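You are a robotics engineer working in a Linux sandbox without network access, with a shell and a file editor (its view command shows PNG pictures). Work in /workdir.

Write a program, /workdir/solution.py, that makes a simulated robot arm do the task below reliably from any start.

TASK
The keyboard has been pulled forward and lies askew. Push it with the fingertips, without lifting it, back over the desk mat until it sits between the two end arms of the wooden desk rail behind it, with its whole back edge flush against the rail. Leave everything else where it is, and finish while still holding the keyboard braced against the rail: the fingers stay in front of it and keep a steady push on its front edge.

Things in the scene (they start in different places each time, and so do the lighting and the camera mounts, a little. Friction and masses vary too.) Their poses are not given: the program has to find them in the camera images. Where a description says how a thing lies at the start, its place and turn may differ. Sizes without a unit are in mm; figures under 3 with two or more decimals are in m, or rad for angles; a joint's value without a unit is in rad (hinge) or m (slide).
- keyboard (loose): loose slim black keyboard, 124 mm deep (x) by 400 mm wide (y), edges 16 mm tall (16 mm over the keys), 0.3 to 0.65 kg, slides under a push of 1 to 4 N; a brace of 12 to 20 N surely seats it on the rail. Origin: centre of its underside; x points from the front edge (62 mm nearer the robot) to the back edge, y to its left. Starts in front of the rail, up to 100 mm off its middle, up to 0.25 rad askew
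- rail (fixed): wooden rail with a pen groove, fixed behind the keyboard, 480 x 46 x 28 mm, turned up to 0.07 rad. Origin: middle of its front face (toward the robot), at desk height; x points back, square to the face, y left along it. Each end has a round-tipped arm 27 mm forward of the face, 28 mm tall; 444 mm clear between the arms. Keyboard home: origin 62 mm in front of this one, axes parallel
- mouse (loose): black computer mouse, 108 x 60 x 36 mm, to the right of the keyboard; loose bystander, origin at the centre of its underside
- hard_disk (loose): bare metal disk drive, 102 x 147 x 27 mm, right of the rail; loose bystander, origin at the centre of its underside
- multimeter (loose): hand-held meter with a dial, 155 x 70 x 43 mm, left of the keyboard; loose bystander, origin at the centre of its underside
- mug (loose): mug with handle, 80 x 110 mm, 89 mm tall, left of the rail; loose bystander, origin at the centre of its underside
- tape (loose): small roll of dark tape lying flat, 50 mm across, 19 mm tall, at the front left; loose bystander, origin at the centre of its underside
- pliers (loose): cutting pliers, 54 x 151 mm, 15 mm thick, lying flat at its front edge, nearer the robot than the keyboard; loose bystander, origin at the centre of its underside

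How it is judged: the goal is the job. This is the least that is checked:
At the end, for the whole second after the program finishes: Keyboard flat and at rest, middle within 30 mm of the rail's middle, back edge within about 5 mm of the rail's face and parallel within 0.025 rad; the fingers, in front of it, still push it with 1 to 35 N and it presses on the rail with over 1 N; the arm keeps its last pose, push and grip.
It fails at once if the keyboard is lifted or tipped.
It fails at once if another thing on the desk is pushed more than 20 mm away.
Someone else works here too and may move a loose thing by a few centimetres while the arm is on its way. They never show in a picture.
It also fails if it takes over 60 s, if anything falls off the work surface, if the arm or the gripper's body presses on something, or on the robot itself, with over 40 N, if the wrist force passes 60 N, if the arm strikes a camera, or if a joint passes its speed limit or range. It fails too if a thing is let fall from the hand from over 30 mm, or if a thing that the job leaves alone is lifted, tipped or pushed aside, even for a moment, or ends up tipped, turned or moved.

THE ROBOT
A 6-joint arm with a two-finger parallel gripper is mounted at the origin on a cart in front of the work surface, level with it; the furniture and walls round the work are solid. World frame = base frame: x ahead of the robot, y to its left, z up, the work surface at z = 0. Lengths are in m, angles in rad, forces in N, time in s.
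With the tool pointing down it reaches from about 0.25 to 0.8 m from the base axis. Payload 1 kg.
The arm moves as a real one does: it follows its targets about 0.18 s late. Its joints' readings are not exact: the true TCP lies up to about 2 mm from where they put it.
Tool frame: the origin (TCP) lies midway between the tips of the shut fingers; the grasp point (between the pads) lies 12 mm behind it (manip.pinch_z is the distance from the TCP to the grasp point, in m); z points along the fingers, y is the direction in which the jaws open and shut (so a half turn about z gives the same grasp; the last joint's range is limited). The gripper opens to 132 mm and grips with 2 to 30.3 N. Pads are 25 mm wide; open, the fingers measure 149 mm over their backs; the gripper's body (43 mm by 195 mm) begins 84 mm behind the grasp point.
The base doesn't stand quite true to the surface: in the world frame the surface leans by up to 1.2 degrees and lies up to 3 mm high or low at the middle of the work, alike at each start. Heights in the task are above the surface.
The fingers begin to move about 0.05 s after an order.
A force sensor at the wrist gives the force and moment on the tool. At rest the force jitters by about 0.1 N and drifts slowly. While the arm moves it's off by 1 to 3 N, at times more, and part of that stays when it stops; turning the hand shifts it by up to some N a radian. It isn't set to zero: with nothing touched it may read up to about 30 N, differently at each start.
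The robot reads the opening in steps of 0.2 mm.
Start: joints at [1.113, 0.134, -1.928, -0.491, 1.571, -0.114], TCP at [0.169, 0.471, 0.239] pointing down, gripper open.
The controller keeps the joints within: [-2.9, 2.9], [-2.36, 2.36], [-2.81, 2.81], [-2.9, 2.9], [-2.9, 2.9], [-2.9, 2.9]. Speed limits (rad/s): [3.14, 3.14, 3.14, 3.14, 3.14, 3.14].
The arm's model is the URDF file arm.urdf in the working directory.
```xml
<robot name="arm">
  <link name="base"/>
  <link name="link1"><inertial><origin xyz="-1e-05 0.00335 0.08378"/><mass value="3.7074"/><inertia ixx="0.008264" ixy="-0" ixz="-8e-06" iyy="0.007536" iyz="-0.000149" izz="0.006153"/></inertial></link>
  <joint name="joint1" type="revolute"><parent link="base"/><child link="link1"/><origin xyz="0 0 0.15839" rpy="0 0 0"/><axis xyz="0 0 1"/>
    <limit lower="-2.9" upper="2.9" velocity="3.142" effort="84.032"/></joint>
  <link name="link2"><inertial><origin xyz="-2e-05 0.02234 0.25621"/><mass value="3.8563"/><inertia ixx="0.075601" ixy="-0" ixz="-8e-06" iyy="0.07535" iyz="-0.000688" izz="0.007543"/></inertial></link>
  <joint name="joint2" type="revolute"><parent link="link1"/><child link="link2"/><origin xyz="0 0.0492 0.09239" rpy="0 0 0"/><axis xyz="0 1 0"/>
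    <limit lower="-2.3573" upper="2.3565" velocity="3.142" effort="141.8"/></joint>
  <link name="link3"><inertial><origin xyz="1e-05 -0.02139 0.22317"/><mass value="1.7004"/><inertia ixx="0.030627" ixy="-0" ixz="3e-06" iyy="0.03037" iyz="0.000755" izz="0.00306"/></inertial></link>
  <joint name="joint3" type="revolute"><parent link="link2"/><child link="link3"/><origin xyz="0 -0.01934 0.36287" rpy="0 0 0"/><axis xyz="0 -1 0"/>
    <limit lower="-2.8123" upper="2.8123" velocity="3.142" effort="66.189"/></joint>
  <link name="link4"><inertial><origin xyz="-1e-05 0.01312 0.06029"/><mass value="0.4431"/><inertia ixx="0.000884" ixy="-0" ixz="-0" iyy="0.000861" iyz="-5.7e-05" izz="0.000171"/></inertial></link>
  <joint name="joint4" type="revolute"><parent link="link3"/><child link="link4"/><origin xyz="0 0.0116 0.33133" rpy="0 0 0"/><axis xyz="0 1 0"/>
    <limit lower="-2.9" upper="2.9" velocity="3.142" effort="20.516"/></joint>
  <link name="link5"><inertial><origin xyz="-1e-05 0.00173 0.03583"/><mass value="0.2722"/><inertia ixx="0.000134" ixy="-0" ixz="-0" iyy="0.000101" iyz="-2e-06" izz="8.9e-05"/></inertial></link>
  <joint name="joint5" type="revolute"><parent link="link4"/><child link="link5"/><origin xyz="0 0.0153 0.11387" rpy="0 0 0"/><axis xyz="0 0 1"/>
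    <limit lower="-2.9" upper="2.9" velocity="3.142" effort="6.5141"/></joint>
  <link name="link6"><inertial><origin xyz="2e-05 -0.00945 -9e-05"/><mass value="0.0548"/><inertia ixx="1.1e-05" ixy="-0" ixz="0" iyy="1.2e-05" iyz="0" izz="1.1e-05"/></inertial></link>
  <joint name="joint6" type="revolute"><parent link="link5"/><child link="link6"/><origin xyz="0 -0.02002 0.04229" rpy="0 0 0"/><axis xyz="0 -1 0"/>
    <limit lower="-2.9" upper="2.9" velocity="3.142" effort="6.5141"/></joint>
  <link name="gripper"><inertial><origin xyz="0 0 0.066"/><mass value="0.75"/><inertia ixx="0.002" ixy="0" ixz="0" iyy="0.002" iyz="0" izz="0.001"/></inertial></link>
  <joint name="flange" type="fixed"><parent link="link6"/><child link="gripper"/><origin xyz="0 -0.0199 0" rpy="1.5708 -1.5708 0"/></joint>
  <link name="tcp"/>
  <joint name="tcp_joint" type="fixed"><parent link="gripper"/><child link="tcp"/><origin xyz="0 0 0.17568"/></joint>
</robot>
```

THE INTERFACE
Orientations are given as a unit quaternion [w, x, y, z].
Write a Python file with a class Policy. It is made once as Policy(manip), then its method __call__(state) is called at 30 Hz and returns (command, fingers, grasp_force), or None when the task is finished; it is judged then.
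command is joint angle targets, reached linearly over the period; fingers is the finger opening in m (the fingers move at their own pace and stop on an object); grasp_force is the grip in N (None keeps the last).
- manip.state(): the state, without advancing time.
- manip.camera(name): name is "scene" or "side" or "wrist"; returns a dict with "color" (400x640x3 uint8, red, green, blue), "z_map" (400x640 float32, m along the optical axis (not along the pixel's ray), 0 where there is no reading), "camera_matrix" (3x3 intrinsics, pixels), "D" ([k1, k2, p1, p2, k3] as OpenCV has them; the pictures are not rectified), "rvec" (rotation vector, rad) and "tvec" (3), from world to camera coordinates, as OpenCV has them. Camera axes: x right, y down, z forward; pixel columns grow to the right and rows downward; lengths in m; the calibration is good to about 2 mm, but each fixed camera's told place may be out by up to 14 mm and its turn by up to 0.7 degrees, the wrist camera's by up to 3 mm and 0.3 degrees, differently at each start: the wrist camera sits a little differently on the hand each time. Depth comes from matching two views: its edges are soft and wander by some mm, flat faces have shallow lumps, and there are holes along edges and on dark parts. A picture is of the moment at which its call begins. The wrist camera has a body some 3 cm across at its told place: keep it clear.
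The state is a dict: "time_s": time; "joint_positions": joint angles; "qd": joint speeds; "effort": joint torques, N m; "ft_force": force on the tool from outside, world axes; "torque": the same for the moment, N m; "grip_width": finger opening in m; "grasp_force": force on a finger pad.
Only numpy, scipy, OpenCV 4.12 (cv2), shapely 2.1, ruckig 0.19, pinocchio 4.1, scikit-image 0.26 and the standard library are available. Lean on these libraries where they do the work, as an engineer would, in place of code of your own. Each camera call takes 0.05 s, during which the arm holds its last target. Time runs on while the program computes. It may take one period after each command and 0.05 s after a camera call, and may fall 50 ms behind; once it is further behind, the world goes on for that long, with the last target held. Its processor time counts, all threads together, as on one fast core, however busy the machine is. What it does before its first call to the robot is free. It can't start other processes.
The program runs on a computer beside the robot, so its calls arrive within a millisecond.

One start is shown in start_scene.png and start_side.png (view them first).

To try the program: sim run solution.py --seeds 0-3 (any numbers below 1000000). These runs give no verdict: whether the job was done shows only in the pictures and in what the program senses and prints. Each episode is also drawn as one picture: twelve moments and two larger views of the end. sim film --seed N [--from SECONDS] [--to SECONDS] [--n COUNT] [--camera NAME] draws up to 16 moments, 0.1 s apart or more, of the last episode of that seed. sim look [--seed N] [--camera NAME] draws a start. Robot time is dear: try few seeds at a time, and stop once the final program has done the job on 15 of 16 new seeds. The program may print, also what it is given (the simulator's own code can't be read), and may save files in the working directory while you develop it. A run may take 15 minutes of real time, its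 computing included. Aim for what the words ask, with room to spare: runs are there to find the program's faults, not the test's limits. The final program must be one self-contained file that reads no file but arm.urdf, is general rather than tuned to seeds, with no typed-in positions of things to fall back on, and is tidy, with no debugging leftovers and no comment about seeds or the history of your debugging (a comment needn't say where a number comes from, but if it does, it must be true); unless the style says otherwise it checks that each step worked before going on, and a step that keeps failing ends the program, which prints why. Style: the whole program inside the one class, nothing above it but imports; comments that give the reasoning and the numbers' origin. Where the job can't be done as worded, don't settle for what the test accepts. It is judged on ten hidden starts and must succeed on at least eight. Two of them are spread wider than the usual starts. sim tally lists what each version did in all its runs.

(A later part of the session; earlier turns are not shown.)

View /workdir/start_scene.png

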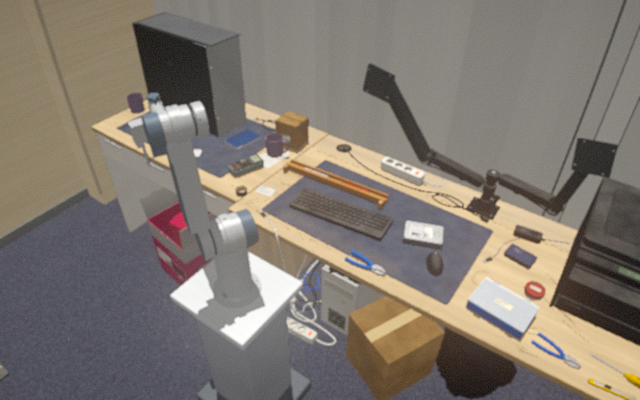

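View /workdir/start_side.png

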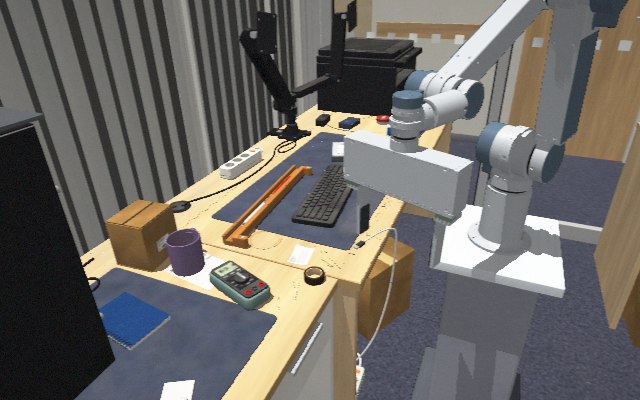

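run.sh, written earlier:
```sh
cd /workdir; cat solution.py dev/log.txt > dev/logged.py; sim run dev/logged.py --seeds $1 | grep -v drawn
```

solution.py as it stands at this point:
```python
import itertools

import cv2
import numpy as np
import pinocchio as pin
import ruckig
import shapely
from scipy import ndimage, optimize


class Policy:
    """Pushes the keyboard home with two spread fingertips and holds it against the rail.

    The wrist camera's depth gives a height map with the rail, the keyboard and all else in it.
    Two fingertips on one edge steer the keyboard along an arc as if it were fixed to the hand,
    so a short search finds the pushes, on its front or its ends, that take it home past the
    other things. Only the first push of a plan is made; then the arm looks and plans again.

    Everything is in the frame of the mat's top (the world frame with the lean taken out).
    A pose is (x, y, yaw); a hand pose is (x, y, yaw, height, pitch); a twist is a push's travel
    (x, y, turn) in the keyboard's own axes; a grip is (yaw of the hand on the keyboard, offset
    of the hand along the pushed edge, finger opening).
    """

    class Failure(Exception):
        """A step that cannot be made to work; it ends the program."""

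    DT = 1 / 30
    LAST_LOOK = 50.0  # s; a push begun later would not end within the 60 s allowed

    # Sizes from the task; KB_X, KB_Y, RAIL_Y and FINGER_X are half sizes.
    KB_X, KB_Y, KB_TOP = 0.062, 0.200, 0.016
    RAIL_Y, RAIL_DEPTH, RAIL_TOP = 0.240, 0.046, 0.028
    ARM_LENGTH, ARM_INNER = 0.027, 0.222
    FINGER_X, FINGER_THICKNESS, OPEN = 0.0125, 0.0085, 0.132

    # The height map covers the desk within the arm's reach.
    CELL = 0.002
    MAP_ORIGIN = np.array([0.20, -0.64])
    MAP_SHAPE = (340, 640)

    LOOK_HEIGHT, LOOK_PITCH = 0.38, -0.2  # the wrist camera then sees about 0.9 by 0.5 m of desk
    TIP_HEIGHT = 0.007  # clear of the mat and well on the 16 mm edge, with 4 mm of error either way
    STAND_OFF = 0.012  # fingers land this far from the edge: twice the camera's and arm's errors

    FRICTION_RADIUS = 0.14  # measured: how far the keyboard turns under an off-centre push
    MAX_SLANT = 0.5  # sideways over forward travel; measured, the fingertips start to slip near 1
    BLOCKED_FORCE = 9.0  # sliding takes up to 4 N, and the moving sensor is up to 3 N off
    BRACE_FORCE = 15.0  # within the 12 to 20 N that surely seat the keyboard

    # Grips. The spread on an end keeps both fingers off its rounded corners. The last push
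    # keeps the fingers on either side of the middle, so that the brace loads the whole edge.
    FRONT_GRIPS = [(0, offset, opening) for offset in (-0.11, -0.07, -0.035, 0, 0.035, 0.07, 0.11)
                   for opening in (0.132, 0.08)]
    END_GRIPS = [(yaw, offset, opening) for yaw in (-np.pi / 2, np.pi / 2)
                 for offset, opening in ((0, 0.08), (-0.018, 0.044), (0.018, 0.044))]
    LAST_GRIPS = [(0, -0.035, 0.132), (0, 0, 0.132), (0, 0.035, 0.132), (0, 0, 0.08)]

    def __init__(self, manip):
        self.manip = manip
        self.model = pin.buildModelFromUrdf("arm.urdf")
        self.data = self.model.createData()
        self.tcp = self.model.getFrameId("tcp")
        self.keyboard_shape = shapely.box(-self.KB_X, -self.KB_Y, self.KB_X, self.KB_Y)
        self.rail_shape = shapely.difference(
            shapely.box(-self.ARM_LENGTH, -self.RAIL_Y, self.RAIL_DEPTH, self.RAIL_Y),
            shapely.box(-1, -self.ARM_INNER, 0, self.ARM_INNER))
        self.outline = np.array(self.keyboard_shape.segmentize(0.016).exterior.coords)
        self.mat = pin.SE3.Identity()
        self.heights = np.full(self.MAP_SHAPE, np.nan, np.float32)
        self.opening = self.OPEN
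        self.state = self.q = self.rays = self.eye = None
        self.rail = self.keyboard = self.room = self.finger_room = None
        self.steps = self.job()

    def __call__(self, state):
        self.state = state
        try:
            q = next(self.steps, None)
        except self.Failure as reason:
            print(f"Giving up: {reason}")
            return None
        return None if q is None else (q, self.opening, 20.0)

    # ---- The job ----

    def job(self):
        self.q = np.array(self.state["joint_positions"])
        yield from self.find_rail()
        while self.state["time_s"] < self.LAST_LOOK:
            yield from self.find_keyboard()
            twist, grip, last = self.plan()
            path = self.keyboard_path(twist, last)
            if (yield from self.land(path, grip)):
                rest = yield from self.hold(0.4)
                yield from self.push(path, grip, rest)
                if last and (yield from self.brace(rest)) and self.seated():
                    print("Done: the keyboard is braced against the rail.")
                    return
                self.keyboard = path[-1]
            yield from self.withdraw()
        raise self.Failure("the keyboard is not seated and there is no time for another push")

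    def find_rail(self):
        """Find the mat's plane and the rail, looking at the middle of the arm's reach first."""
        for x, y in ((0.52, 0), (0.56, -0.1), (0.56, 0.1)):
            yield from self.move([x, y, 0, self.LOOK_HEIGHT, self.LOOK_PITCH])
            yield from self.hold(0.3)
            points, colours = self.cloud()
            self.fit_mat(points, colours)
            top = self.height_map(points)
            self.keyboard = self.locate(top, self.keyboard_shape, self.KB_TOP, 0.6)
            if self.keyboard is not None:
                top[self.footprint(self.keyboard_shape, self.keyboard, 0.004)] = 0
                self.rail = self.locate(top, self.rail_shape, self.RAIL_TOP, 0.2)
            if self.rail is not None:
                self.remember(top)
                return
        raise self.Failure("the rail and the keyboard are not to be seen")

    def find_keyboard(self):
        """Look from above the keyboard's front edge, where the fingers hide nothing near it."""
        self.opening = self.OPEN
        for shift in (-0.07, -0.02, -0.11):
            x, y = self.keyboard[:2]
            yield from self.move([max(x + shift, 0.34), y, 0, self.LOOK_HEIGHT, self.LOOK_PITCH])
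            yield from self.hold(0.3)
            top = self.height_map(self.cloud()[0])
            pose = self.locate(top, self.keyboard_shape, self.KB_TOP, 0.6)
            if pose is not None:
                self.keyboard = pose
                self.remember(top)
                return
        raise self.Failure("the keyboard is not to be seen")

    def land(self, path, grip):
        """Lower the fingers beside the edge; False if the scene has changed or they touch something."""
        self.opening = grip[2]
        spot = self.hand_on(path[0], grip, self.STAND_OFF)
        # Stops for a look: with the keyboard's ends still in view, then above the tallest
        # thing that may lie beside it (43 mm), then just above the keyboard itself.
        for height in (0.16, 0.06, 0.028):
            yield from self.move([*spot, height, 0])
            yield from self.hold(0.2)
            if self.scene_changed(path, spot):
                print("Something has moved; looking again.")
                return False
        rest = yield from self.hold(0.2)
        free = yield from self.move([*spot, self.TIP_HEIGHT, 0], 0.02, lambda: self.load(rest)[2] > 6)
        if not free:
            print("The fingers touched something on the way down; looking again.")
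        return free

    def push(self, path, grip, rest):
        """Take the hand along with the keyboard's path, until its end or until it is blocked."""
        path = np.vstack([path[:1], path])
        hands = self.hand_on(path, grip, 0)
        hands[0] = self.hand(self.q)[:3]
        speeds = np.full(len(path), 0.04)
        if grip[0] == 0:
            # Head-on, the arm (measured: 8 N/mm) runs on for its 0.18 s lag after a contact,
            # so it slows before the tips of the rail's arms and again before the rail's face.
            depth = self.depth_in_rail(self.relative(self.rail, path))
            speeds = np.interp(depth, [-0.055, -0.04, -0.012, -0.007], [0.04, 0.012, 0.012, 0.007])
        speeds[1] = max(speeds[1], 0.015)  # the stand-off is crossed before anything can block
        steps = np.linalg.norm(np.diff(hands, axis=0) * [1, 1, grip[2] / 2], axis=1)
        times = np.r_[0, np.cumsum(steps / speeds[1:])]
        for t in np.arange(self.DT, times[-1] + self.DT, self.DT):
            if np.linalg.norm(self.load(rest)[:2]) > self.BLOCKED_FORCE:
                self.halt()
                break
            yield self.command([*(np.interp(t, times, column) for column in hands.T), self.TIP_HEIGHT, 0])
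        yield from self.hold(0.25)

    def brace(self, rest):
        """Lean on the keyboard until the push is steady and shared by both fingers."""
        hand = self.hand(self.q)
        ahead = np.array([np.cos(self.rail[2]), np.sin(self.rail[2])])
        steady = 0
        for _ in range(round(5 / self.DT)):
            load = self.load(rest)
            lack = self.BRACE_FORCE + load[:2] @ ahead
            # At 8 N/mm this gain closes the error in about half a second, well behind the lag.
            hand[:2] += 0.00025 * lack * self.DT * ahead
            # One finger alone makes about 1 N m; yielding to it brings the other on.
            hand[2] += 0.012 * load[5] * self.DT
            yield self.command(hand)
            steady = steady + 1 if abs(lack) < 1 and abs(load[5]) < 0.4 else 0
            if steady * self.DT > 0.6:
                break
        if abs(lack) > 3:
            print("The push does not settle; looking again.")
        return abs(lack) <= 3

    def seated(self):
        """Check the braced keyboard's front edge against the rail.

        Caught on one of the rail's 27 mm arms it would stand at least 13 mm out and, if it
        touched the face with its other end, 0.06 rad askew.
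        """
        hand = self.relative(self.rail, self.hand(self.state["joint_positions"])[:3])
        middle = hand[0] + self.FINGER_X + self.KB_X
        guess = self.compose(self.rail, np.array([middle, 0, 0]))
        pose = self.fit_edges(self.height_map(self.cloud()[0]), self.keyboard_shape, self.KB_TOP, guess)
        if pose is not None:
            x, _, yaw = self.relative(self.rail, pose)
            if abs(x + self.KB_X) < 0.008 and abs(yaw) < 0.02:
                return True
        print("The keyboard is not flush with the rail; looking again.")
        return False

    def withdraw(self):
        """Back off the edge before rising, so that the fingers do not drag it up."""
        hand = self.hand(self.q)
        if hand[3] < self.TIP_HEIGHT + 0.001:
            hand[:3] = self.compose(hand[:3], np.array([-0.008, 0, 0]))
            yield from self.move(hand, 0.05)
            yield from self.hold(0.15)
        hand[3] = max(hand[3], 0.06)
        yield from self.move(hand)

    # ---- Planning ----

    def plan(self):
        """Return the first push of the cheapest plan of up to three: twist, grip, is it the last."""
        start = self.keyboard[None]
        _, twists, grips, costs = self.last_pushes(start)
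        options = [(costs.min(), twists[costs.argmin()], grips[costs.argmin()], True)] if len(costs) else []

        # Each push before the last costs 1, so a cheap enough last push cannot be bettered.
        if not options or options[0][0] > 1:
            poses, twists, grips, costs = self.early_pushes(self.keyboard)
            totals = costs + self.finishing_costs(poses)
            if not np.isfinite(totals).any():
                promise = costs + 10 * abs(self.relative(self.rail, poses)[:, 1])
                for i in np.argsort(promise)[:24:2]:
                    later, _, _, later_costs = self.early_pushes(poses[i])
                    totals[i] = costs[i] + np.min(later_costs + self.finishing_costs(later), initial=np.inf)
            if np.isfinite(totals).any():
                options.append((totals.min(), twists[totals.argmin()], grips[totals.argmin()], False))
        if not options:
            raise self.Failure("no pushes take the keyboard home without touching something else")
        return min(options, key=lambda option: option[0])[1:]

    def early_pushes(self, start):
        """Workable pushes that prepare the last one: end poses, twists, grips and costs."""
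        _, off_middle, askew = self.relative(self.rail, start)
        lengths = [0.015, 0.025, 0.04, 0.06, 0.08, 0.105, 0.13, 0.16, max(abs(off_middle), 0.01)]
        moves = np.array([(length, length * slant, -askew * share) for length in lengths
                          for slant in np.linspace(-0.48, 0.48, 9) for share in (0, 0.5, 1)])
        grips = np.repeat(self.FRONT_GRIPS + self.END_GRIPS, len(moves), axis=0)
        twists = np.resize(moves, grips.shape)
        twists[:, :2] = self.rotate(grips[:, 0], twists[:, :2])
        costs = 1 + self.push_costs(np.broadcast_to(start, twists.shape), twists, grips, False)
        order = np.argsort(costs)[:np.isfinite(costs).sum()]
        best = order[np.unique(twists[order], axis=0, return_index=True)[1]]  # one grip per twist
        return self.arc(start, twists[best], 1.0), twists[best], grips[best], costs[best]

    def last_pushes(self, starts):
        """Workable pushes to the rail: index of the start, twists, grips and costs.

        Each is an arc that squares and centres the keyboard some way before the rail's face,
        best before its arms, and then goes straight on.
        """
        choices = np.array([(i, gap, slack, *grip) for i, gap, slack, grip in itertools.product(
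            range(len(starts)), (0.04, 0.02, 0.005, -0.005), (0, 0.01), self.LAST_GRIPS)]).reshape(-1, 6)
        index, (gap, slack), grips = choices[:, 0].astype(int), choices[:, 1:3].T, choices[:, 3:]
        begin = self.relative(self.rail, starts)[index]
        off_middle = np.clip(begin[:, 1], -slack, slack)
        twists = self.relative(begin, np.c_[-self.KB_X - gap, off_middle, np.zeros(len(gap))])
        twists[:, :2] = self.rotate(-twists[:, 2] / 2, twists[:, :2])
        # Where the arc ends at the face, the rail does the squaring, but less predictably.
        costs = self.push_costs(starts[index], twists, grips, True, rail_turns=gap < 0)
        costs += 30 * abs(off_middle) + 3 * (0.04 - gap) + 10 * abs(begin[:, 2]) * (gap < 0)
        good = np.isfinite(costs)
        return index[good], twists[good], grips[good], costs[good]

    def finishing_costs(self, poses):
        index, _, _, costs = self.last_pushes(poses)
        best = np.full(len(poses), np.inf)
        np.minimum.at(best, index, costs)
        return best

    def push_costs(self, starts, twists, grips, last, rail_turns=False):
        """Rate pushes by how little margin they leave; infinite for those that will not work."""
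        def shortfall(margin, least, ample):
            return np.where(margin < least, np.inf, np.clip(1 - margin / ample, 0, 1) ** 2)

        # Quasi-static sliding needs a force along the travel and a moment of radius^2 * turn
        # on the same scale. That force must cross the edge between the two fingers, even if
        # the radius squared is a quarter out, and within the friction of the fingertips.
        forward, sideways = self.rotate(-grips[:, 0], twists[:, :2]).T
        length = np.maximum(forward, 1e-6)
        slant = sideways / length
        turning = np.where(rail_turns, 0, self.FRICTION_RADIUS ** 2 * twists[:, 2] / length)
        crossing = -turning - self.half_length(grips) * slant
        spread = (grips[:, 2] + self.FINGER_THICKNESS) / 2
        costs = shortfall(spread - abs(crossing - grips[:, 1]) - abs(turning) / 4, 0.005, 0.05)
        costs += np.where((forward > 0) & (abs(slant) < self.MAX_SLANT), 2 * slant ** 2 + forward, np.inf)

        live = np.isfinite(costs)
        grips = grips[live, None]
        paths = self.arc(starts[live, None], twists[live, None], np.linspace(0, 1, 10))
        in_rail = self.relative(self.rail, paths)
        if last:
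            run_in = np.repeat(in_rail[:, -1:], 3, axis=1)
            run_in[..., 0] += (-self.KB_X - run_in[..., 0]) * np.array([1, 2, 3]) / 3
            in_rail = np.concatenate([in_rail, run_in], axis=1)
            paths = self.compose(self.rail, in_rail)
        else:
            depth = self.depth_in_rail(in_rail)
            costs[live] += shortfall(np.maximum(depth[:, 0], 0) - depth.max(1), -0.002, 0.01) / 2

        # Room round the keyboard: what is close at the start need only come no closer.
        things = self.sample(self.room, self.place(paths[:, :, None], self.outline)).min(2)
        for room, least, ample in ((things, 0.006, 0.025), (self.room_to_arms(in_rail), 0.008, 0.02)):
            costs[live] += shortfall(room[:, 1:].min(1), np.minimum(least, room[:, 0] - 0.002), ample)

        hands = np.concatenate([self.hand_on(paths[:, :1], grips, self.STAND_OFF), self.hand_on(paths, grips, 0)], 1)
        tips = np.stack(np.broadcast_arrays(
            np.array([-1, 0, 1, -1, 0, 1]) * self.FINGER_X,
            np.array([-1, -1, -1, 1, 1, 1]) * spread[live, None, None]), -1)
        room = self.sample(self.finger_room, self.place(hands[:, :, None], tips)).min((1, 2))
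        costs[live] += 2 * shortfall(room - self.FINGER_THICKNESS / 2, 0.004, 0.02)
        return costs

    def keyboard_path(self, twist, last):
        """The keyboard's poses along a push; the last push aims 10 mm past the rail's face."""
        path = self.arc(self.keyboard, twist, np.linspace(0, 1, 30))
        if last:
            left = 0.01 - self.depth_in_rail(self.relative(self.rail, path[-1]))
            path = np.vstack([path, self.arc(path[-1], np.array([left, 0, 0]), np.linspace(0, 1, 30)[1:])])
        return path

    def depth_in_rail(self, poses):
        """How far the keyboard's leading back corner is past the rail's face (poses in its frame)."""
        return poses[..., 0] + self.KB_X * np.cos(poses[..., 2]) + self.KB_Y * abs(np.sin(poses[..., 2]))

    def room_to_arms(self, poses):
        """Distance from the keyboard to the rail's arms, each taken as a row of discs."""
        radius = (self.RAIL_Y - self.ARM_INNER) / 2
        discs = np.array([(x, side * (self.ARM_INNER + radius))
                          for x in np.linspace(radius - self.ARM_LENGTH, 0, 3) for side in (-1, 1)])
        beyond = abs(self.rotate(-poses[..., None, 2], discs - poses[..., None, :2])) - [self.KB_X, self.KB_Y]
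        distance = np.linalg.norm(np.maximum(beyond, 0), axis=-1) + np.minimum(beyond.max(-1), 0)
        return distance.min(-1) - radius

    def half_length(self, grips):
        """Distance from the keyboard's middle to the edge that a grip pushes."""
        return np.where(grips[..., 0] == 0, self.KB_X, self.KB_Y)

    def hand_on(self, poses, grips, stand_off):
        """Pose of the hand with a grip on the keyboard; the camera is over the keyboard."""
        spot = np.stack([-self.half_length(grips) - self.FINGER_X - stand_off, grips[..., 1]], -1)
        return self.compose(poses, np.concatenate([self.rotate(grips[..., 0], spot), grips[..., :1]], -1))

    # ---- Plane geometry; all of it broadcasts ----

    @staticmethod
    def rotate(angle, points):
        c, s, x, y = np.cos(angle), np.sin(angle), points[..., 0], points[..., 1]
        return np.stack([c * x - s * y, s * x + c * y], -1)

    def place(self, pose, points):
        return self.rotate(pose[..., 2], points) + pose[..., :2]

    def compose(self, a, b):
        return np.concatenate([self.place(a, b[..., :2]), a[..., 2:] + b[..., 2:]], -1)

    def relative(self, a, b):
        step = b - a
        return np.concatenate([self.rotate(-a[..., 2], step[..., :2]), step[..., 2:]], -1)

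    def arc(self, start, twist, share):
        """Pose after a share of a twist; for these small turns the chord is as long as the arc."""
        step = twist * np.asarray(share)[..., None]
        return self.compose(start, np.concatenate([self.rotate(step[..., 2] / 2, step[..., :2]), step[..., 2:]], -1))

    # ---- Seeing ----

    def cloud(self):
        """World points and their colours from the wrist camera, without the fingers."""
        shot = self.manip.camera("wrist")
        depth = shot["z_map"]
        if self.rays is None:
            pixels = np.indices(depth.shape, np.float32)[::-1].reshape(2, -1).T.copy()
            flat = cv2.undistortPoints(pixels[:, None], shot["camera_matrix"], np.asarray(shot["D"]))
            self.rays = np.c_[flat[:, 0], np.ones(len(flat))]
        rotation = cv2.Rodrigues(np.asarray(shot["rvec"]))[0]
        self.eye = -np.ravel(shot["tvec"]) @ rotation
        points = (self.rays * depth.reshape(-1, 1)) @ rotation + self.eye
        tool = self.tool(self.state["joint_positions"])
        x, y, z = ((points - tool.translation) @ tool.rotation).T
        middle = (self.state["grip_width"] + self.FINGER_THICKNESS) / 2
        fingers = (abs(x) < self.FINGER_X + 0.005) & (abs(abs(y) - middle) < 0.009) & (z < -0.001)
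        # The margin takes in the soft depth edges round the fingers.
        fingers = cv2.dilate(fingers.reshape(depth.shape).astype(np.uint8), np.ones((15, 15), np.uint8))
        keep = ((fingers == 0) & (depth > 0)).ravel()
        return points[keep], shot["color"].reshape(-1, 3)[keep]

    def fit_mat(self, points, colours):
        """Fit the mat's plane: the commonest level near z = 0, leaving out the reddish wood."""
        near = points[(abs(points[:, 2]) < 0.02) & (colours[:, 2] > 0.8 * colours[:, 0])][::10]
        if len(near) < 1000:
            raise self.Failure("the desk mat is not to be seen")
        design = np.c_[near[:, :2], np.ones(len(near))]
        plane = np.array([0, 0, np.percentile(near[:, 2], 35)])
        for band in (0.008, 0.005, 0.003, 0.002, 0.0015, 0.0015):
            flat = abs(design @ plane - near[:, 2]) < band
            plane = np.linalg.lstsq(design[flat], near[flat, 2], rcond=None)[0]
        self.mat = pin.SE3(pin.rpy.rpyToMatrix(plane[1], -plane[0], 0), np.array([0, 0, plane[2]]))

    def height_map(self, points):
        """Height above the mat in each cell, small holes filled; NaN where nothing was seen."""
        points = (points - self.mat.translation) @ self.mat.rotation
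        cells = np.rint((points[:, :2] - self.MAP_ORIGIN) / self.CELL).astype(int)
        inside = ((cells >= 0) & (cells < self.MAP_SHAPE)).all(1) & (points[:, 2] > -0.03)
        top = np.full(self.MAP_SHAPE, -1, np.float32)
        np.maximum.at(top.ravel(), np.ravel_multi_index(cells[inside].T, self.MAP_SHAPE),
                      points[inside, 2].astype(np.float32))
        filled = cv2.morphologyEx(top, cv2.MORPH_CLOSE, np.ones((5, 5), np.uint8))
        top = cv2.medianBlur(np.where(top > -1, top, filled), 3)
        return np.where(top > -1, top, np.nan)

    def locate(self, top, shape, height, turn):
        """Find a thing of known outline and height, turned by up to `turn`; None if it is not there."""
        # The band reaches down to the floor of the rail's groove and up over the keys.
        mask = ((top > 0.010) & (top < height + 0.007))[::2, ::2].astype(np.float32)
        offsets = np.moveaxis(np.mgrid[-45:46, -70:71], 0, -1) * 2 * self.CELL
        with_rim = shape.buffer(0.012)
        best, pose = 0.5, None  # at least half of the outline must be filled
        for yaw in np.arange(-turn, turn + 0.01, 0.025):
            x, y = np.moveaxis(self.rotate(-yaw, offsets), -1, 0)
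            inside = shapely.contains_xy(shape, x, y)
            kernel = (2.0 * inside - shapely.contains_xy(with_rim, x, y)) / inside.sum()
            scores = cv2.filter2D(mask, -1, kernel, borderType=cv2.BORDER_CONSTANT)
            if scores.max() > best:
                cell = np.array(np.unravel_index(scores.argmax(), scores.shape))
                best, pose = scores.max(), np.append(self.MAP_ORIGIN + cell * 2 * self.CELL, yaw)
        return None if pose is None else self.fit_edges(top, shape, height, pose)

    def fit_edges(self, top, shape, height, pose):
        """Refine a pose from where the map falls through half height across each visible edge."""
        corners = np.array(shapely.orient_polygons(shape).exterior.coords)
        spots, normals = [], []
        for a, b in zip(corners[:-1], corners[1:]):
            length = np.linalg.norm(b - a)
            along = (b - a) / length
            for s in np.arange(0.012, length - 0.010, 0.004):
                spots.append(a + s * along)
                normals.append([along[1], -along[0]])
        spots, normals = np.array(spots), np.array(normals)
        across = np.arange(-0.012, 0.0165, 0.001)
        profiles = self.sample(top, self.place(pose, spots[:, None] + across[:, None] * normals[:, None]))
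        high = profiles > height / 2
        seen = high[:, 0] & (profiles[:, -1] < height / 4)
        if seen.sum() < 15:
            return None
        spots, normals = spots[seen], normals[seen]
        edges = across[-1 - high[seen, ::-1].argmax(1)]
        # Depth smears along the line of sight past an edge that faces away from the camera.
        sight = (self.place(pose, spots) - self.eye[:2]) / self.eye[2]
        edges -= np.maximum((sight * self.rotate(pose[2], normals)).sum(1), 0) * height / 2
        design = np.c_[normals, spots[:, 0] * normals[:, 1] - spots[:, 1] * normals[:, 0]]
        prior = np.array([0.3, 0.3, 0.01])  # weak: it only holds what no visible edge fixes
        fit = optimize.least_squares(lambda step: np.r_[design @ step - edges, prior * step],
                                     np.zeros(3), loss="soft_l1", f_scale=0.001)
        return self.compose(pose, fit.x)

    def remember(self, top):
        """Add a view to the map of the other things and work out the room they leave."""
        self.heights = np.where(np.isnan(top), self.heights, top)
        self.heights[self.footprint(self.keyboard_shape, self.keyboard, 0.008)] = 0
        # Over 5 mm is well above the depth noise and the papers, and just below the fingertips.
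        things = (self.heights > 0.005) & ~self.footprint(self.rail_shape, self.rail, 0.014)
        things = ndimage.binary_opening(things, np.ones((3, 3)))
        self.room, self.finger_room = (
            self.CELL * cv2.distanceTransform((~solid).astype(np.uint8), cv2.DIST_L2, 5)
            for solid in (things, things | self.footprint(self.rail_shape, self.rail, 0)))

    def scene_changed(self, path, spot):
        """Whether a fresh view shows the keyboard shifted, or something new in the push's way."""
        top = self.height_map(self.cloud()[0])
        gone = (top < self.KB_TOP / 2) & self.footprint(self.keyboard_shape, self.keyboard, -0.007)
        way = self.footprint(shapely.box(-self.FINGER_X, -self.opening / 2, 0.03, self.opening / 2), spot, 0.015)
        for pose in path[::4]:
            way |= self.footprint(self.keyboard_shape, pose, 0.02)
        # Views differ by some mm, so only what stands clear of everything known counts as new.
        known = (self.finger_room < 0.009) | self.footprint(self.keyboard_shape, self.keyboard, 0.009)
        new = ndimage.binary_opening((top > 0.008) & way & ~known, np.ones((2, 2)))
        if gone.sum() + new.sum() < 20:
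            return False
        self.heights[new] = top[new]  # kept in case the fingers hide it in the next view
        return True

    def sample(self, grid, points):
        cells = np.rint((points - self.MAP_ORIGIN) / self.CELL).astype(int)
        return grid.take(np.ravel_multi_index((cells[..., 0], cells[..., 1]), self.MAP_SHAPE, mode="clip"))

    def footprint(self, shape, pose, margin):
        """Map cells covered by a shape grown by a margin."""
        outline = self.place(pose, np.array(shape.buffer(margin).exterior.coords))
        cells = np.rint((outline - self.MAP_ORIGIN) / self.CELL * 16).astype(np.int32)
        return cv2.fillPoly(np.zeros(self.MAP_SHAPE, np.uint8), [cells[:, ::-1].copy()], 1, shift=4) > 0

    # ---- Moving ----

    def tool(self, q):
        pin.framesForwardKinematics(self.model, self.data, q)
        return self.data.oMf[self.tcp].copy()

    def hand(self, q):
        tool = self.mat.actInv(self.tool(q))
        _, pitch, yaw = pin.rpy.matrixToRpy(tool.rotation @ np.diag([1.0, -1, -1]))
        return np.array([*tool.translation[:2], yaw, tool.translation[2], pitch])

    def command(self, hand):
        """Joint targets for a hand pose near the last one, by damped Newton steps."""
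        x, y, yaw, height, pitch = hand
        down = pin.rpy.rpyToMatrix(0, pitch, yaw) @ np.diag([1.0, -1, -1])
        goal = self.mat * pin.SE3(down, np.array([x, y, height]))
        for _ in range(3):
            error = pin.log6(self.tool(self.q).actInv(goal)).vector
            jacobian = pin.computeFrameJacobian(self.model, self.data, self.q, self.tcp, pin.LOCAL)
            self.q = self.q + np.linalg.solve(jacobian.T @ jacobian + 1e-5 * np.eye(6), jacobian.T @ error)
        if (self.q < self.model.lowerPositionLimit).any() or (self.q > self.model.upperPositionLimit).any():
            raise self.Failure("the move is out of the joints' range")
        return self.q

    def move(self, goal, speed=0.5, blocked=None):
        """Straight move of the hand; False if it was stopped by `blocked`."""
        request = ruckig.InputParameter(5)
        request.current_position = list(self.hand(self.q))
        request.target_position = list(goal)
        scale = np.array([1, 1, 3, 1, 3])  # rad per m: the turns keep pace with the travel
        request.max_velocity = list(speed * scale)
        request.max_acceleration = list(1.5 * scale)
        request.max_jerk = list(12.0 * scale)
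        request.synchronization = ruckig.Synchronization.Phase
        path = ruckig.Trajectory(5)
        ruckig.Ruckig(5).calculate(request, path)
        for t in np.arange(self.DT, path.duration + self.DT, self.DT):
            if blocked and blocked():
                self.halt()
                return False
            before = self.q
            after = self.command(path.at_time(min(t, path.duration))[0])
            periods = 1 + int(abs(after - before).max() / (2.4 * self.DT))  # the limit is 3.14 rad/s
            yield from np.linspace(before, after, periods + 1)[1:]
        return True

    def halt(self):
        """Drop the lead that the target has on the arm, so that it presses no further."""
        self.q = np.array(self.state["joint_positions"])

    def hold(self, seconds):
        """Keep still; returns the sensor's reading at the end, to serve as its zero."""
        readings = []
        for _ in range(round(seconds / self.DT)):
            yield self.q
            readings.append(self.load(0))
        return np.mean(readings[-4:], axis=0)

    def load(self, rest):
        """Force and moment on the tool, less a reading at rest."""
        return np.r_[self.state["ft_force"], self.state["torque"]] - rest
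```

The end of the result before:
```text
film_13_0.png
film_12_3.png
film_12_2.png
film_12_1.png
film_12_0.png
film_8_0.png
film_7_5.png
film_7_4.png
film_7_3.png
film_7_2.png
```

```bash
cd /workdir; python3 - <<'E'
s=open('solution.py').read()
s=s.replace("""        # The margin takes in the soft""","""        fingers |= (abs(x) < 0.04) & (abs(y) < 0.13) & (z < -0.06)  # their carriages
        # The margin takes in the soft""")
s=s.replace("""        yield from self.find_rail()
        while""","""        yield from self.find_rail()
        failed_landings = 0
        while""")
s=s.replace("""                self.keyboard = path[-1]
""","""                self.keyboard, failed_landings = path[-1], 0
            else:
                failed_landings += 1
""")
s=s.replace("""            yield from self.withdraw()
        raise""","""            yield from self.withdraw()
            if failed_landings == 5:
                raise self.Failure("five times running the fingers could not be set down by the keyboard")
        raise""")
open('solution.py','w').write(s)
E
bash dev/run.sh 0,1,4,5
```

View /workdir/pics/film_12_3.png

```text
seed 0: ran (31.5 s, 0.67 s of it while the program computed)
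  peaks (forces smoothed over 0.04 s; joint_speed as a share of its limit): {'wrist_N': 22.01, 'joint_speed': 0.67}
  printed:
    1.7 id 5322 rail [ 0.6573 -0.1046 -0.0656] kb [-0.1921  0.1416  0.1495] mat z -0.0001
    3.0 kb [-0.192   0.1411  0.1509]
    3.0   plan [ 0.     -0.1411 -0.    ] [-1.5708  0.      0.08  ] False -> [-0.1708  0.0016  0.1509] 0.09
    12.5   pushed median [-0.1  0.6 -0.9] max [1.  3.  1.6] end [-0.2  0.9 -0.8  0.1  0.  -0. ]
    15.2 kb [-0.1702  0.0009  0.1506]
    15.2   plan [ 0.0679 -0.006  -0.1506] [0.    0.035 0.132] True -> [-0.102 -0.     0.   ] 0.0
    27.5   pushed median [-1.1 -0.   0.9] max [13.8  1.4 14.2] end [-13.3   0.9  13.9  -0.1   2.4  -0.1]
    30.1   brace [-15.02   0.79  15.72   0.09   2.69   0.01] hand [-0.1343  0.035  -0.0012]
    30.1   seat [-0.0612  0.     -0.0013]
    Done: the keyboard is braced against the rail.
seed 1: ran (30.33 s, 0.77 s of it while the program computed)
  peaks (forces smoothed over 0.04 s; joint_speed as a share of its limit): {'wrist_N': 21.39, 'joint_speed': 0.61}
  printed:
    1.7 id 1560 rail [ 0.6829 -0.0122  0.0674] kb [-0.1987 -0.0839 -0.1024] mat z 0.0015
    3.0 kb [-0.2    -0.0847 -0.0972]
    3.0   plan [0.     0.0847 0.    ] [1.5708 0.     0.08  ] False -> [-0.1918 -0.0004 -0.0972] 0.18
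    11.2   pushed median [ 0.1 -1.1 -0.8] max [0.6 1.5 1.5] end [ 0.  -1.1 -0.2 -0.2  0.  -0. ]
    14.0 kb [-0.1911 -0.0015 -0.0957]
    14.0   plan [0.0889 0.0058 0.0957] [ 0.    -0.035  0.132] True -> [-0.102  0.     0.   ] 0.0
    26.6   pushed median [-1.7 -0.1  1.8] max [14.   2.4 13.6] end [-13.4   2.2  13.5  -0.    2.4  -0.3]
    29.0   brace [-14.85   1.13  14.97   0.09   2.67   0.03] hand [-0.1345 -0.035  -0.0036]
    29.0   seat [-0.0602  0.     -0.0053]
    Done: the keyboard is braced against the rail.
seed 4: ran (19.52 s, 0.42 s of it while the program computed)
  peaks (forces smoothed over 0.04 s; joint_speed as a share of its limit): {'wrist_N': 20.59, 'joint_speed': 0.48}
  printed:
    1.7 id 12037 rail [ 0.6571 -0.0587 -0.0552] kb [-0.2011  0.0271 -0.0589] mat z -0.0006
    3.0 kb [-0.2017  0.0294 -0.0609]
    3.0   plan [ 0.1006 -0.0264  0.0609] [0.    0.    0.132] True -> [-0.102 -0.     0.   ] 0.0
    15.6   pushed median [-1.7  0.2  1.1] max [13.7  1.8 14.2] end [-13.1   1.1  13.4  -0.1   2.3  -0.3]
    18.2   brace [-14.9    0.91  14.48   0.1    2.63   0.04] hand [-0.1367  0.     -0.0025]
    18.2   seat [-0.0602 -0.      0.0046]
    Done: the keyboard is braced against the rail.
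seed 5: ran (28.49 s, 0.69 s of it while the program computed)
  peaks (forces smoothed over 0.04 s; joint_speed as a share of its limit): {'wrist_N': 20.35, 'joint_speed': 0.62}
  printed:
    1.7 id 2397 rail [ 0.6912  0.0562 -0.0315] kb [-0.1174 -0.1349 -0.1356] mat z -0.002
    2.9 kb [-0.1173 -0.1344 -0.1336]
    2.9   plan [0.     0.1344 0.0668] [1.5708 0.     0.08  ] False -> [-0.1039 -0.0007 -0.0668] 0.08
    12.2   pushed median [-0.1 -1.  -0.3] max [0.6 2.  1.7] end [ 0.1 -1.5  1.  -0.2  0.   0. ]
    14.9 kb [-0.1032 -0.0044 -0.0716]
    14.9   plan [0.036  0.0057 0.0716] [ 0.    -0.035  0.132] True -> [-0.067  0.     0.   ] 0.0
    25.1   pushed median [-1.3  0.  -0. ] max [12.6  1.9 11.3] end [-12.2  -1.3  10.7   0.2   2.1   0.4]
    27.1   brace [-14.81   0.55  13.7    0.09   2.6    0.01] hand [-0.1391 -0.0355  0.0025]
    27.1   seat [-0.0624 -0.      0.0047]
    Done: the keyboard is braced against the rail.
4 run
```

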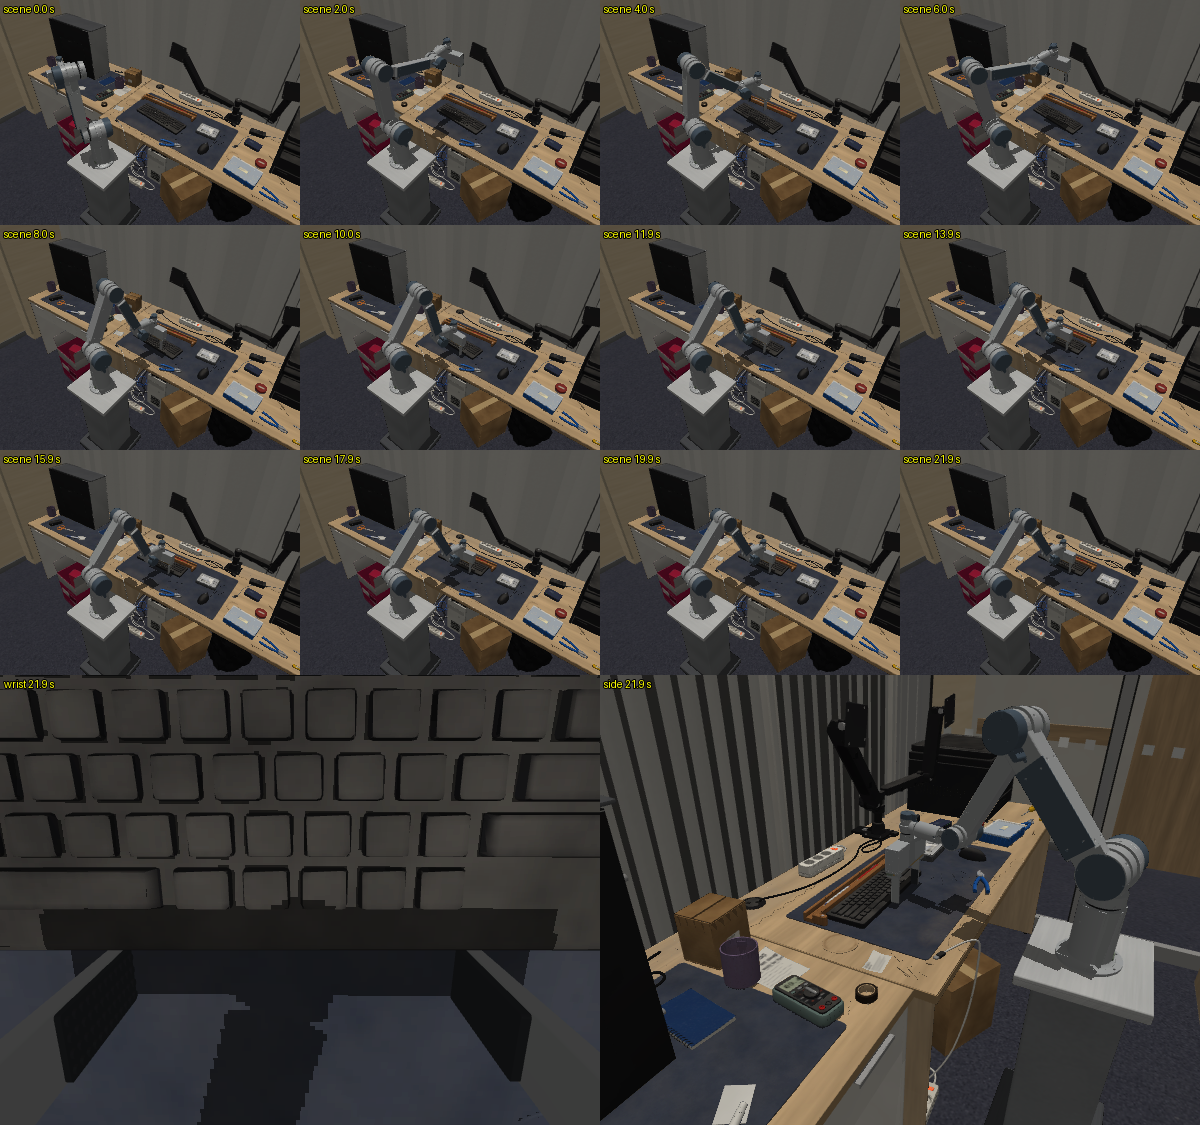

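```bash
cd /workdir; cat > dev/off.py <<'E'
import sys,glob,pickle,time,numpy as np,collections,cv2
sys.path.insert(0,'.');from solution import Policy
np.set_printoptions(precision=3,suppress=True)
rng=np.random.default_rng(0);P=Policy(None);C=collections.Counter();tm=0;ims=[]
fs=sorted(glob.glob('dev/maps/*_1.pkl'))
n=0
while n<400:
    H,rail,kb=pickle.load(open(rng.choice(fs),'rb'));P.rail=rail;P.heights=H.copy();P.keyboard=kb;P.remember(H)
    rel=np.array([rng.uniform(-.24,-.08),rng.uniform(-.17,.17),rng.uniform(-.35,.35)]);k=P.compose(rail,rel)
    if P.room[P.footprint(P.keyboard_shape,k,0)].min()<.008 or P.finger_room[P.footprint(P.keyboard_shape,k,0)].min()<.003 or P.depth_in_rail(rel)>0.02: continue
    n+=1;P.keyboard=k;seq=[]
    for i in range(5):
        t=time.process_time()
        try: tw,g,last=P.plan()
        except P.Failure: seq.append('X');break
        finally: tm=max(tm,time.process_time()-t)
        seq.append('L' if last else 'F' if g[0]==0 else 'S')
        if last:break
        P.keyboard=P.arc(P.keyboard,tw,1.)+rng.normal(0,[.002,.002,.006])
    C[''.join(seq)]+=1
    if seq[-1]!='L' or len(seq)>3:
        print(seq,rel,P.relative(rail,P.keyboard))
        v=np.dstack([P.room==0,P.finger_room==0,P.footprint(P.keyboard_shape,P.keyboard,0)]).astype('u1')*255;ims.append(v[20:300,60:560][::-1,::-1])
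print(C,tm)
if ims:
    ims=(ims+[ims[0]*0]*12)[:12];cv2.imwrite('dev/v.png',np.vstack([np.hstack(ims[i:i+3]) for i in range(0,12,3)]))
E
OMP_NUM_THREADS=1 python3 dev/off.py
```

View /workdir/dev/v.png

```text
['X'] [-0.107 -0.111  0.06 ] [-0.107 -0.111  0.06 ]
['X'] [-0.205 -0.144  0.036] [-0.205 -0.144  0.036]
['X'] [-0.103 -0.109 -0.017] [-0.103 -0.109 -0.017]
['X'] [-0.134 -0.099 -0.072] [-0.134 -0.099 -0.072]
['X'] [-0.155 -0.122  0.184] [-0.155 -0.122  0.184]
['X'] [-0.148 -0.093  0.114] [-0.148 -0.093  0.114]
['S', 'F', 'F', 'S', 'L'] [-0.193  0.123  0.001] [-0.141 -0.003  0.005]
['X'] [-0.193 -0.137  0.132] [-0.193 -0.137  0.132]
['X'] [-0.132  0.153  0.215] [-0.132  0.153  0.215]
['S', 'S', 'F', 'L'] [-0.142  0.154 -0.25 ] [-0.15   0.05  -0.247]
['X'] [-0.218  0.144 -0.008] [-0.218  0.144 -0.008]
['X'] [-0.143 -0.096 -0.056] [-0.143 -0.096 -0.056]
Counter({'SL': 239, 'L': 120, 'FSL': 17, 'FL': 10, 'X': 10, 'SSL': 1, 'SFL': 1, 'SFFSL': 1, 'SSFL': 1}) 1.0170677390000016
```

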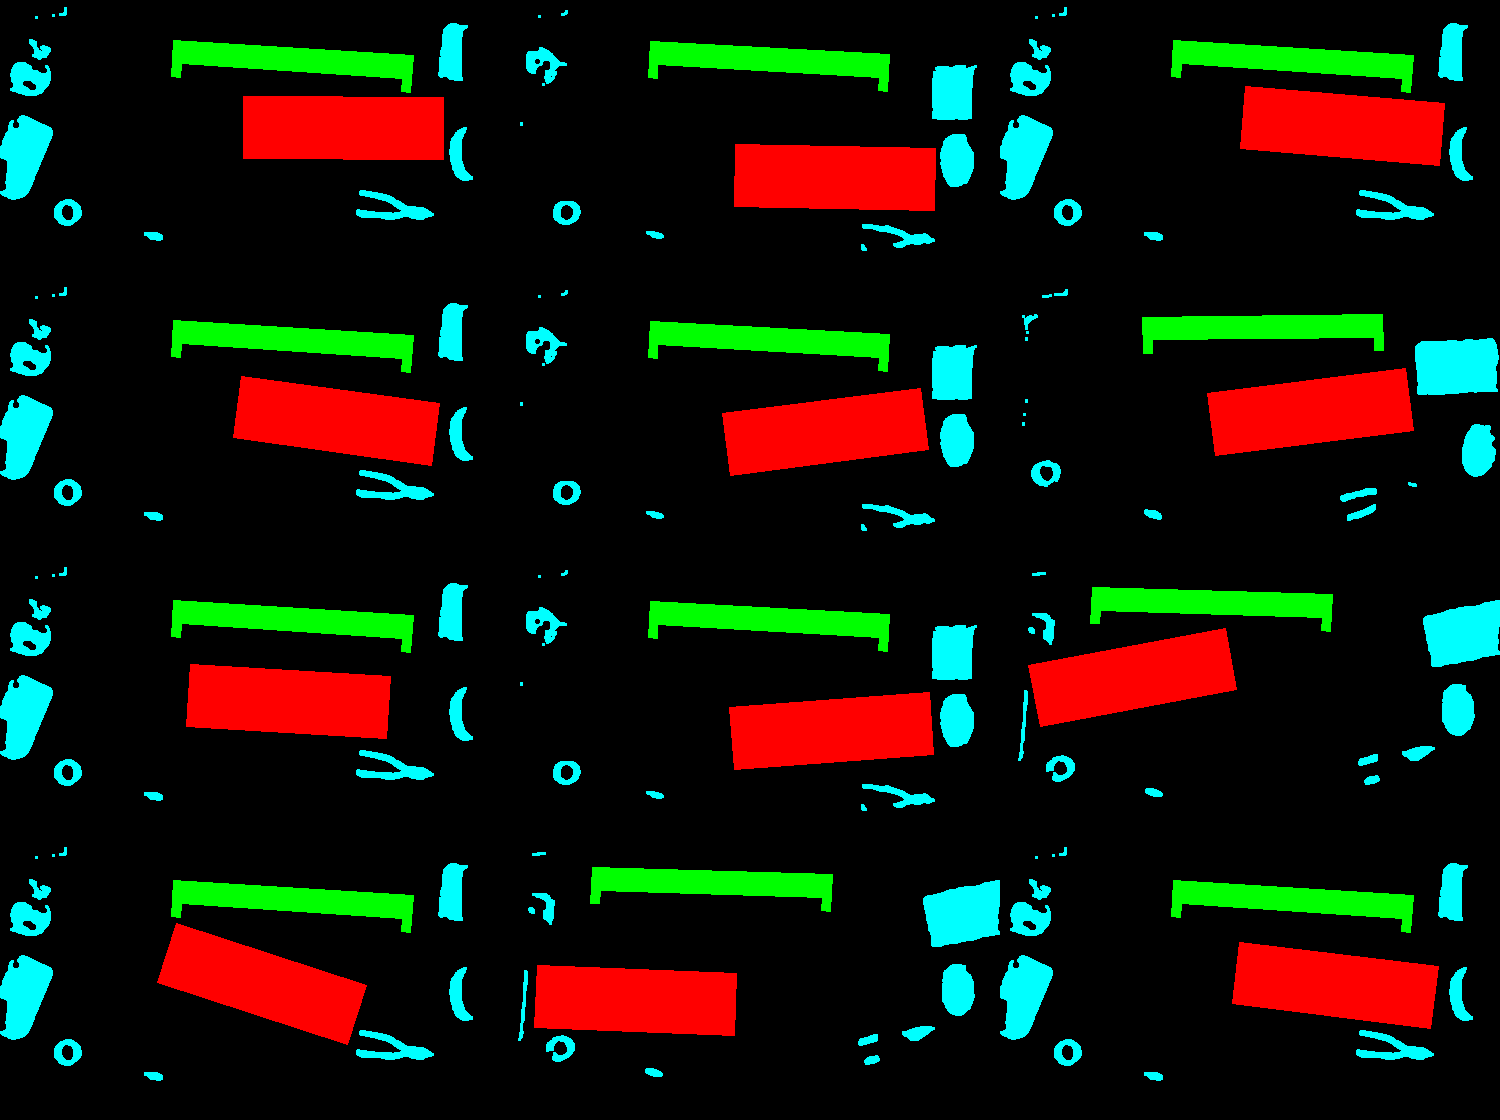

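```bash
cd /workdir; python3 - <<'E'
s=open('solution.py').read()
def R(a,b):
    global s
    assert s.count(a)==1,a
    s=s.replace(a,b)
R("    LAST_LOOK = 50.0  # s; a push begun later would not end within the 60 s allowed\n","    TIME_LIMIT = 58.8  # s; with the judged second after it, within the 60 s allowed\n")
R("""        try:
            q = next""","""        try:
            if state["time_s"] > self.TIME_LIMIT:
                raise self.Failure("the time is up and the keyboard is not seated")
            q = next""")
R("""        while self.state["time_s"] < self.LAST_LOOK:
""","""        while failed_landings < 5:
""")
R("""            if failed_landings == 5:
                raise self.Failure("five times running the fingers could not be set down by the keyboard")
        raise self.Failure("the keyboard is not seated and there is no time for another push")
""","""        raise self.Failure("five times running the fingers could not be set down by the keyboard")
""")
R("(-0.07, -0.02, -0.11)","(-0.10, -0.04, -0.14)")
R("Look from above the keyboard's front edge, where the fingers hide nothing near it.","Look from a little in front of the keyboard, where the fingers hide nothing near it.")
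R("""    MAX_SLANT = 0.5  # sideways over forward travel; measured, the fingertips start to slip near 1
""","""    # Sideways over forward travel. Measured, the fingertips start to slip near 1; the last
    # push keeps further from that, as no look follows to put a slip right.
    MAX_SLANT, MAX_LAST_SLANT = 0.8, 0.5
    PUSH_COST = 1.5  # of one more push, on the scale where a margin all used up costs 1
""")
R("""        # Each push before the last costs 1, so a cheap enough last push cannot be bettered.
        if not options or options[0][0] > 1:""","""        # A last push that costs less than any push before it would cannot be bettered.
        if not options or options[0][0] > self.PUSH_COST:""")
R("costs = 1 + self.push_costs","costs = self.PUSH_COST + self.push_costs")
R("""        moves = np.array([(length, length * slant, -askew * share) for length in lengths
                          for slant in np.linspace(-0.48, 0.48, 9) for share in (0, 0.5, 1)])
""","""        slants = [-0.75, -0.5, -0.35, -0.22, -0.1, 0, 0.1, 0.22, 0.35, 0.5, 0.75]
        turns = [0, -askew / 2, -askew, -0.08, 0.08]
        moves = np.array([(length, length * slant, turn)
                          for length, slant, turn in itertools.product(lengths, slants, turns)])
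""")
R("""        costs += np.where((forward > 0) & (abs(slant) < self.MAX_SLANT), 2 * slant ** 2 + forward, np.inf)
""","""        gripping = (forward > 0) & (abs(slant) < (self.MAX_LAST_SLANT if last else self.MAX_SLANT))
        costs += np.where(gripping, 2 * slant ** 2 + forward, np.inf)
""")
R("""        tips = np.stack(np.broadcast_arrays(
            np.array([-1, 0, 1, -1, 0, 1]) * self.FINGER_X,
            np.array([-1, -1, -1, 1, 1, 1]) * spread[live, None, None]), -1)
        room = self.sample(self.finger_room, self.place(hands[:, :, None], tips)).min((1, 2))
        costs[live] += 2 * shortfall(room - self.FINGER_THICKNESS / 2, 0.004, 0.02)
""","""        # Each fingertip is taken as a row of three discs.
        radius = self.FINGER_THICKNESS / 2
        tips = np.stack(np.broadcast_arrays(
            np.array([-1, 0, 1, -1, 0, 1]) * (self.FINGER_X - radius),
            np.array([-1, -1, -1, 1, 1, 1]) * spread[live, None, None]), -1)
        room = self.sample(self.finger_room, self.place(hands[:, :, None], tips)).min((1, 2)) - radius
        costs[live] += 2 * shortfall(room, 0.006, 0.022)
""")
R("STAND_OFF = 0.012  # fingers land this far from the edge: twice the camera's and arm's errors","STAND_OFF = 0.010  # fingers land this far from the edge: twice the camera's 3 and the arm's 2 mm")
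R("""        things = ndimage.binary_opening(things, np.ones((3, 3)))
""","""        things = cv2.morphologyEx(things.astype(np.uint8), cv2.MORPH_OPEN, np.ones((3, 3))) > 0
        # A patch never seen, if wider than the holes in the depth, may hide something too.
        things |= cv2.morphologyEx(np.isnan(self.heights).astype(np.uint8), cv2.MORPH_OPEN, np.ones((13, 13))) > 0
""")
R("[0.04, 0.012, 0.012, 0.007]","[0.04, 0.015, 0.015, 0.008]")
open('solution.py','w').write(s)
E
OMP_NUM_THREADS=1 python3 dev/off.py
cat > dev/x3.txt <<'E'

B2 = Policy
class Policy(B2):
    done=False
    def keyboard_path(s,tw,last):
        p=super().keyboard_path(tw,last)
        if last and not s.done:
            s.done=True;s.L('INJECT drift');p[:,1]+=np.clip(np.arange(len(p))/29,0,1)*0.036
        return p
E
cat solution.py dev/log.txt dev/x3.txt > dev/p4.py; sim run dev/p4.py --seeds 1,4
```

```text
['X'] [-0.146  0.156  0.152] [-0.146  0.156  0.152]
['X'] [-0.205 -0.144  0.036] [-0.205 -0.144  0.036]
['X'] [-0.195  0.145 -0.058] [-0.195  0.145 -0.058]
['X'] [-0.188  0.145 -0.019] [-0.188  0.145 -0.019]
['X'] [-0.103 -0.109 -0.017] [-0.103 -0.109 -0.017]
['X'] [-0.153 -0.094  0.142] [-0.153 -0.094  0.142]
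['X'] [-0.134 -0.099 -0.072] [-0.134 -0.099 -0.072]
['S', 'F', 'F', 'L'] [-0.164  0.133 -0.193] [-0.152  0.05  -0.28 ]
['X'] [-0.148 -0.093  0.114] [-0.148 -0.093  0.114]
['X'] [-0.13  -0.129 -0.315] [-0.13  -0.129 -0.315]
['X'] [-0.201  0.152  0.016] [-0.201  0.152  0.016]
['S', 'F', 'F', 'L'] [-0.154  0.112 -0.178] [-0.09  -0.001 -0.01 ]
['X'] [-0.109 -0.086  0.072] [-0.109 -0.086  0.072]
['X'] [-0.152 -0.097  0.086] [-0.152 -0.097  0.086]
Counter({'SL': 232, 'L': 131, 'X': 12, 'FL': 11, 'FSL': 9, 'SFL': 2, 'SFFL': 2, 'SSL': 1}) 1.8227305490000063
seed 1: ran (53.09 s, 1.34 s of it while the program computed)
  peaks (forces smoothed over 0.04 s; joint_speed as a share of its limit): {'wrist_N': 22.71, 'joint_speed': 0.63}
  printed:
    1.7 id 1560 rail [ 0.6829 -0.0122  0.0674] kb [-0.1987 -0.0839 -0.1024] mat z 0.0015
    3.0 kb [-0.2004 -0.0853 -0.0968]
    3.0   plan [0.     0.0853 0.    ] [1.5708 0.     0.08  ] False -> [-0.1922 -0.0004 -0.0968] 0.33
    11.3   pushed median [ 0.1 -1.1 -0.9] max [0.5 1.7 1.5] end [ 0.  -1.2 -0.5 -0.2  0.  -0. ]
    14.1 kb [-0.1916 -0.0012 -0.0926]
    14.1   plan [0.0895 0.0054 0.0926] [ 0.    -0.035  0.132] True -> [-0.102  0.     0.   ] 0.0
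    14.1 INJECT drift
    24.2   pushed median [-1.6 -0.7  1.5] max [16.4  3.6 16.1] end [-15.4  -3.6  15.8   0.4   2.8   1.1]
    29.2   brace [-11.73  -3.76  11.65   0.12   2.24   0.86] hand [-0.1468  0.0006  0.0472]
    The keyboard is not flush with the rail; looking again.
    29.2   seat [-0.071   0.      0.0654]
    31.6 kb [-0.0745  0.0417  0.0725]
    31.6   plan [-0.0042 -0.0417  0.    ] [-1.5708  0.      0.08  ] False -> [-0.0757 -0.0002  0.0725] 0.14
    38.6   pushed median [-0.1  1.3 -1.1] max [0.6 2.8 1.6] end [-0.1  1.4 -1.3  0.2 -0.  -0.1]
    41.3 kb [-0.0755  0.0012  0.0708]
    41.3   plan [ 0.0185 -0.0019 -0.0708] [0.    0.    0.132] True -> [-0.057  0.     0.   ] 0.0
    49.2   pushed median [-3.1  0.4  1.6] max [12.2  1.2  9.8] end [-11.7   1.2   9.5  -0.4   2.1  -0.8]
    51.7   brace [-14.61   0.05  12.17  -0.27   2.6    0.01] hand [-0.1344 -0.0007 -0.0036]
    51.7   seat [-0.0601 -0.     -0.0045]
    Done: the keyboard is braced against the rail.
seed 4: ran (43.07 s, 0.87 s of it while the program computed)
  peaks (forces smoothed over 0.04 s; joint_speed as a share of its limit): {'wrist_N': 23.13, 'joint_speed': 0.63}
  printed:
    1.7 id 12037 rail [ 0.6571 -0.0587 -0.0552] kb [-0.2011  0.0271 -0.0589] mat z -0.0006
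    3.1 kb [-0.2023  0.0299 -0.055 ]
    3.1   plan [ 0.1011 -0.0271  0.055 ] [0.    0.    0.132] True -> [-0.102 -0.     0.   ] 0.0
    3.1 INJECT drift
    12.8   pushed median [-2.  -0.1  2.1] max [16.8  2.9 16.6] end [-16.1  -2.7  16.1   0.6   2.8   1.1]
    The push does not settle; looking again.
    17.8   brace [-12.15  -4.38  11.83  -0.02   2.18   0.82] hand [-0.1516  0.0357  0.0455]
    20.2 kb [-0.0746  0.0415  0.0765]
    20.2   plan [-0.0041 -0.0415  0.    ] [-1.5708  0.      0.08  ] False -> [-0.0756 -0.0002  0.0765] 0.16
    27.2   pushed median [-0.1  1.3 -1.1] max [0.8 2.4 1.7] end [-0.   1.5 -1.1  0.2 -0.  -0.1]
    30.0 kb [-0.076  -0.0016  0.0729]
    30.0   plan [ 0.019   0.0009 -0.0729] [0.    0.    0.132] True -> [-0.057 -0.     0.   ] 0.0
    37.5   pushed median [-4.1  0.9  3.8] max [11.5  1.2 10.9] end [-11.2   1.   10.7  -0.6   2.   -0.8]
    41.7   brace [-14.78   1.39  13.94   0.06   2.67   0.02] hand [-0.1367 -0.0022 -0.0025]
    41.7   seat [-0.0603 -0.      0.0024]
    Done: the keyboard is braced against the rail.
seed 1 drawn, picture: /workdir/pics/film_19_1.png
seed 4 drawn, picture: /workdir/pics/film_19_4.png
2 run
```

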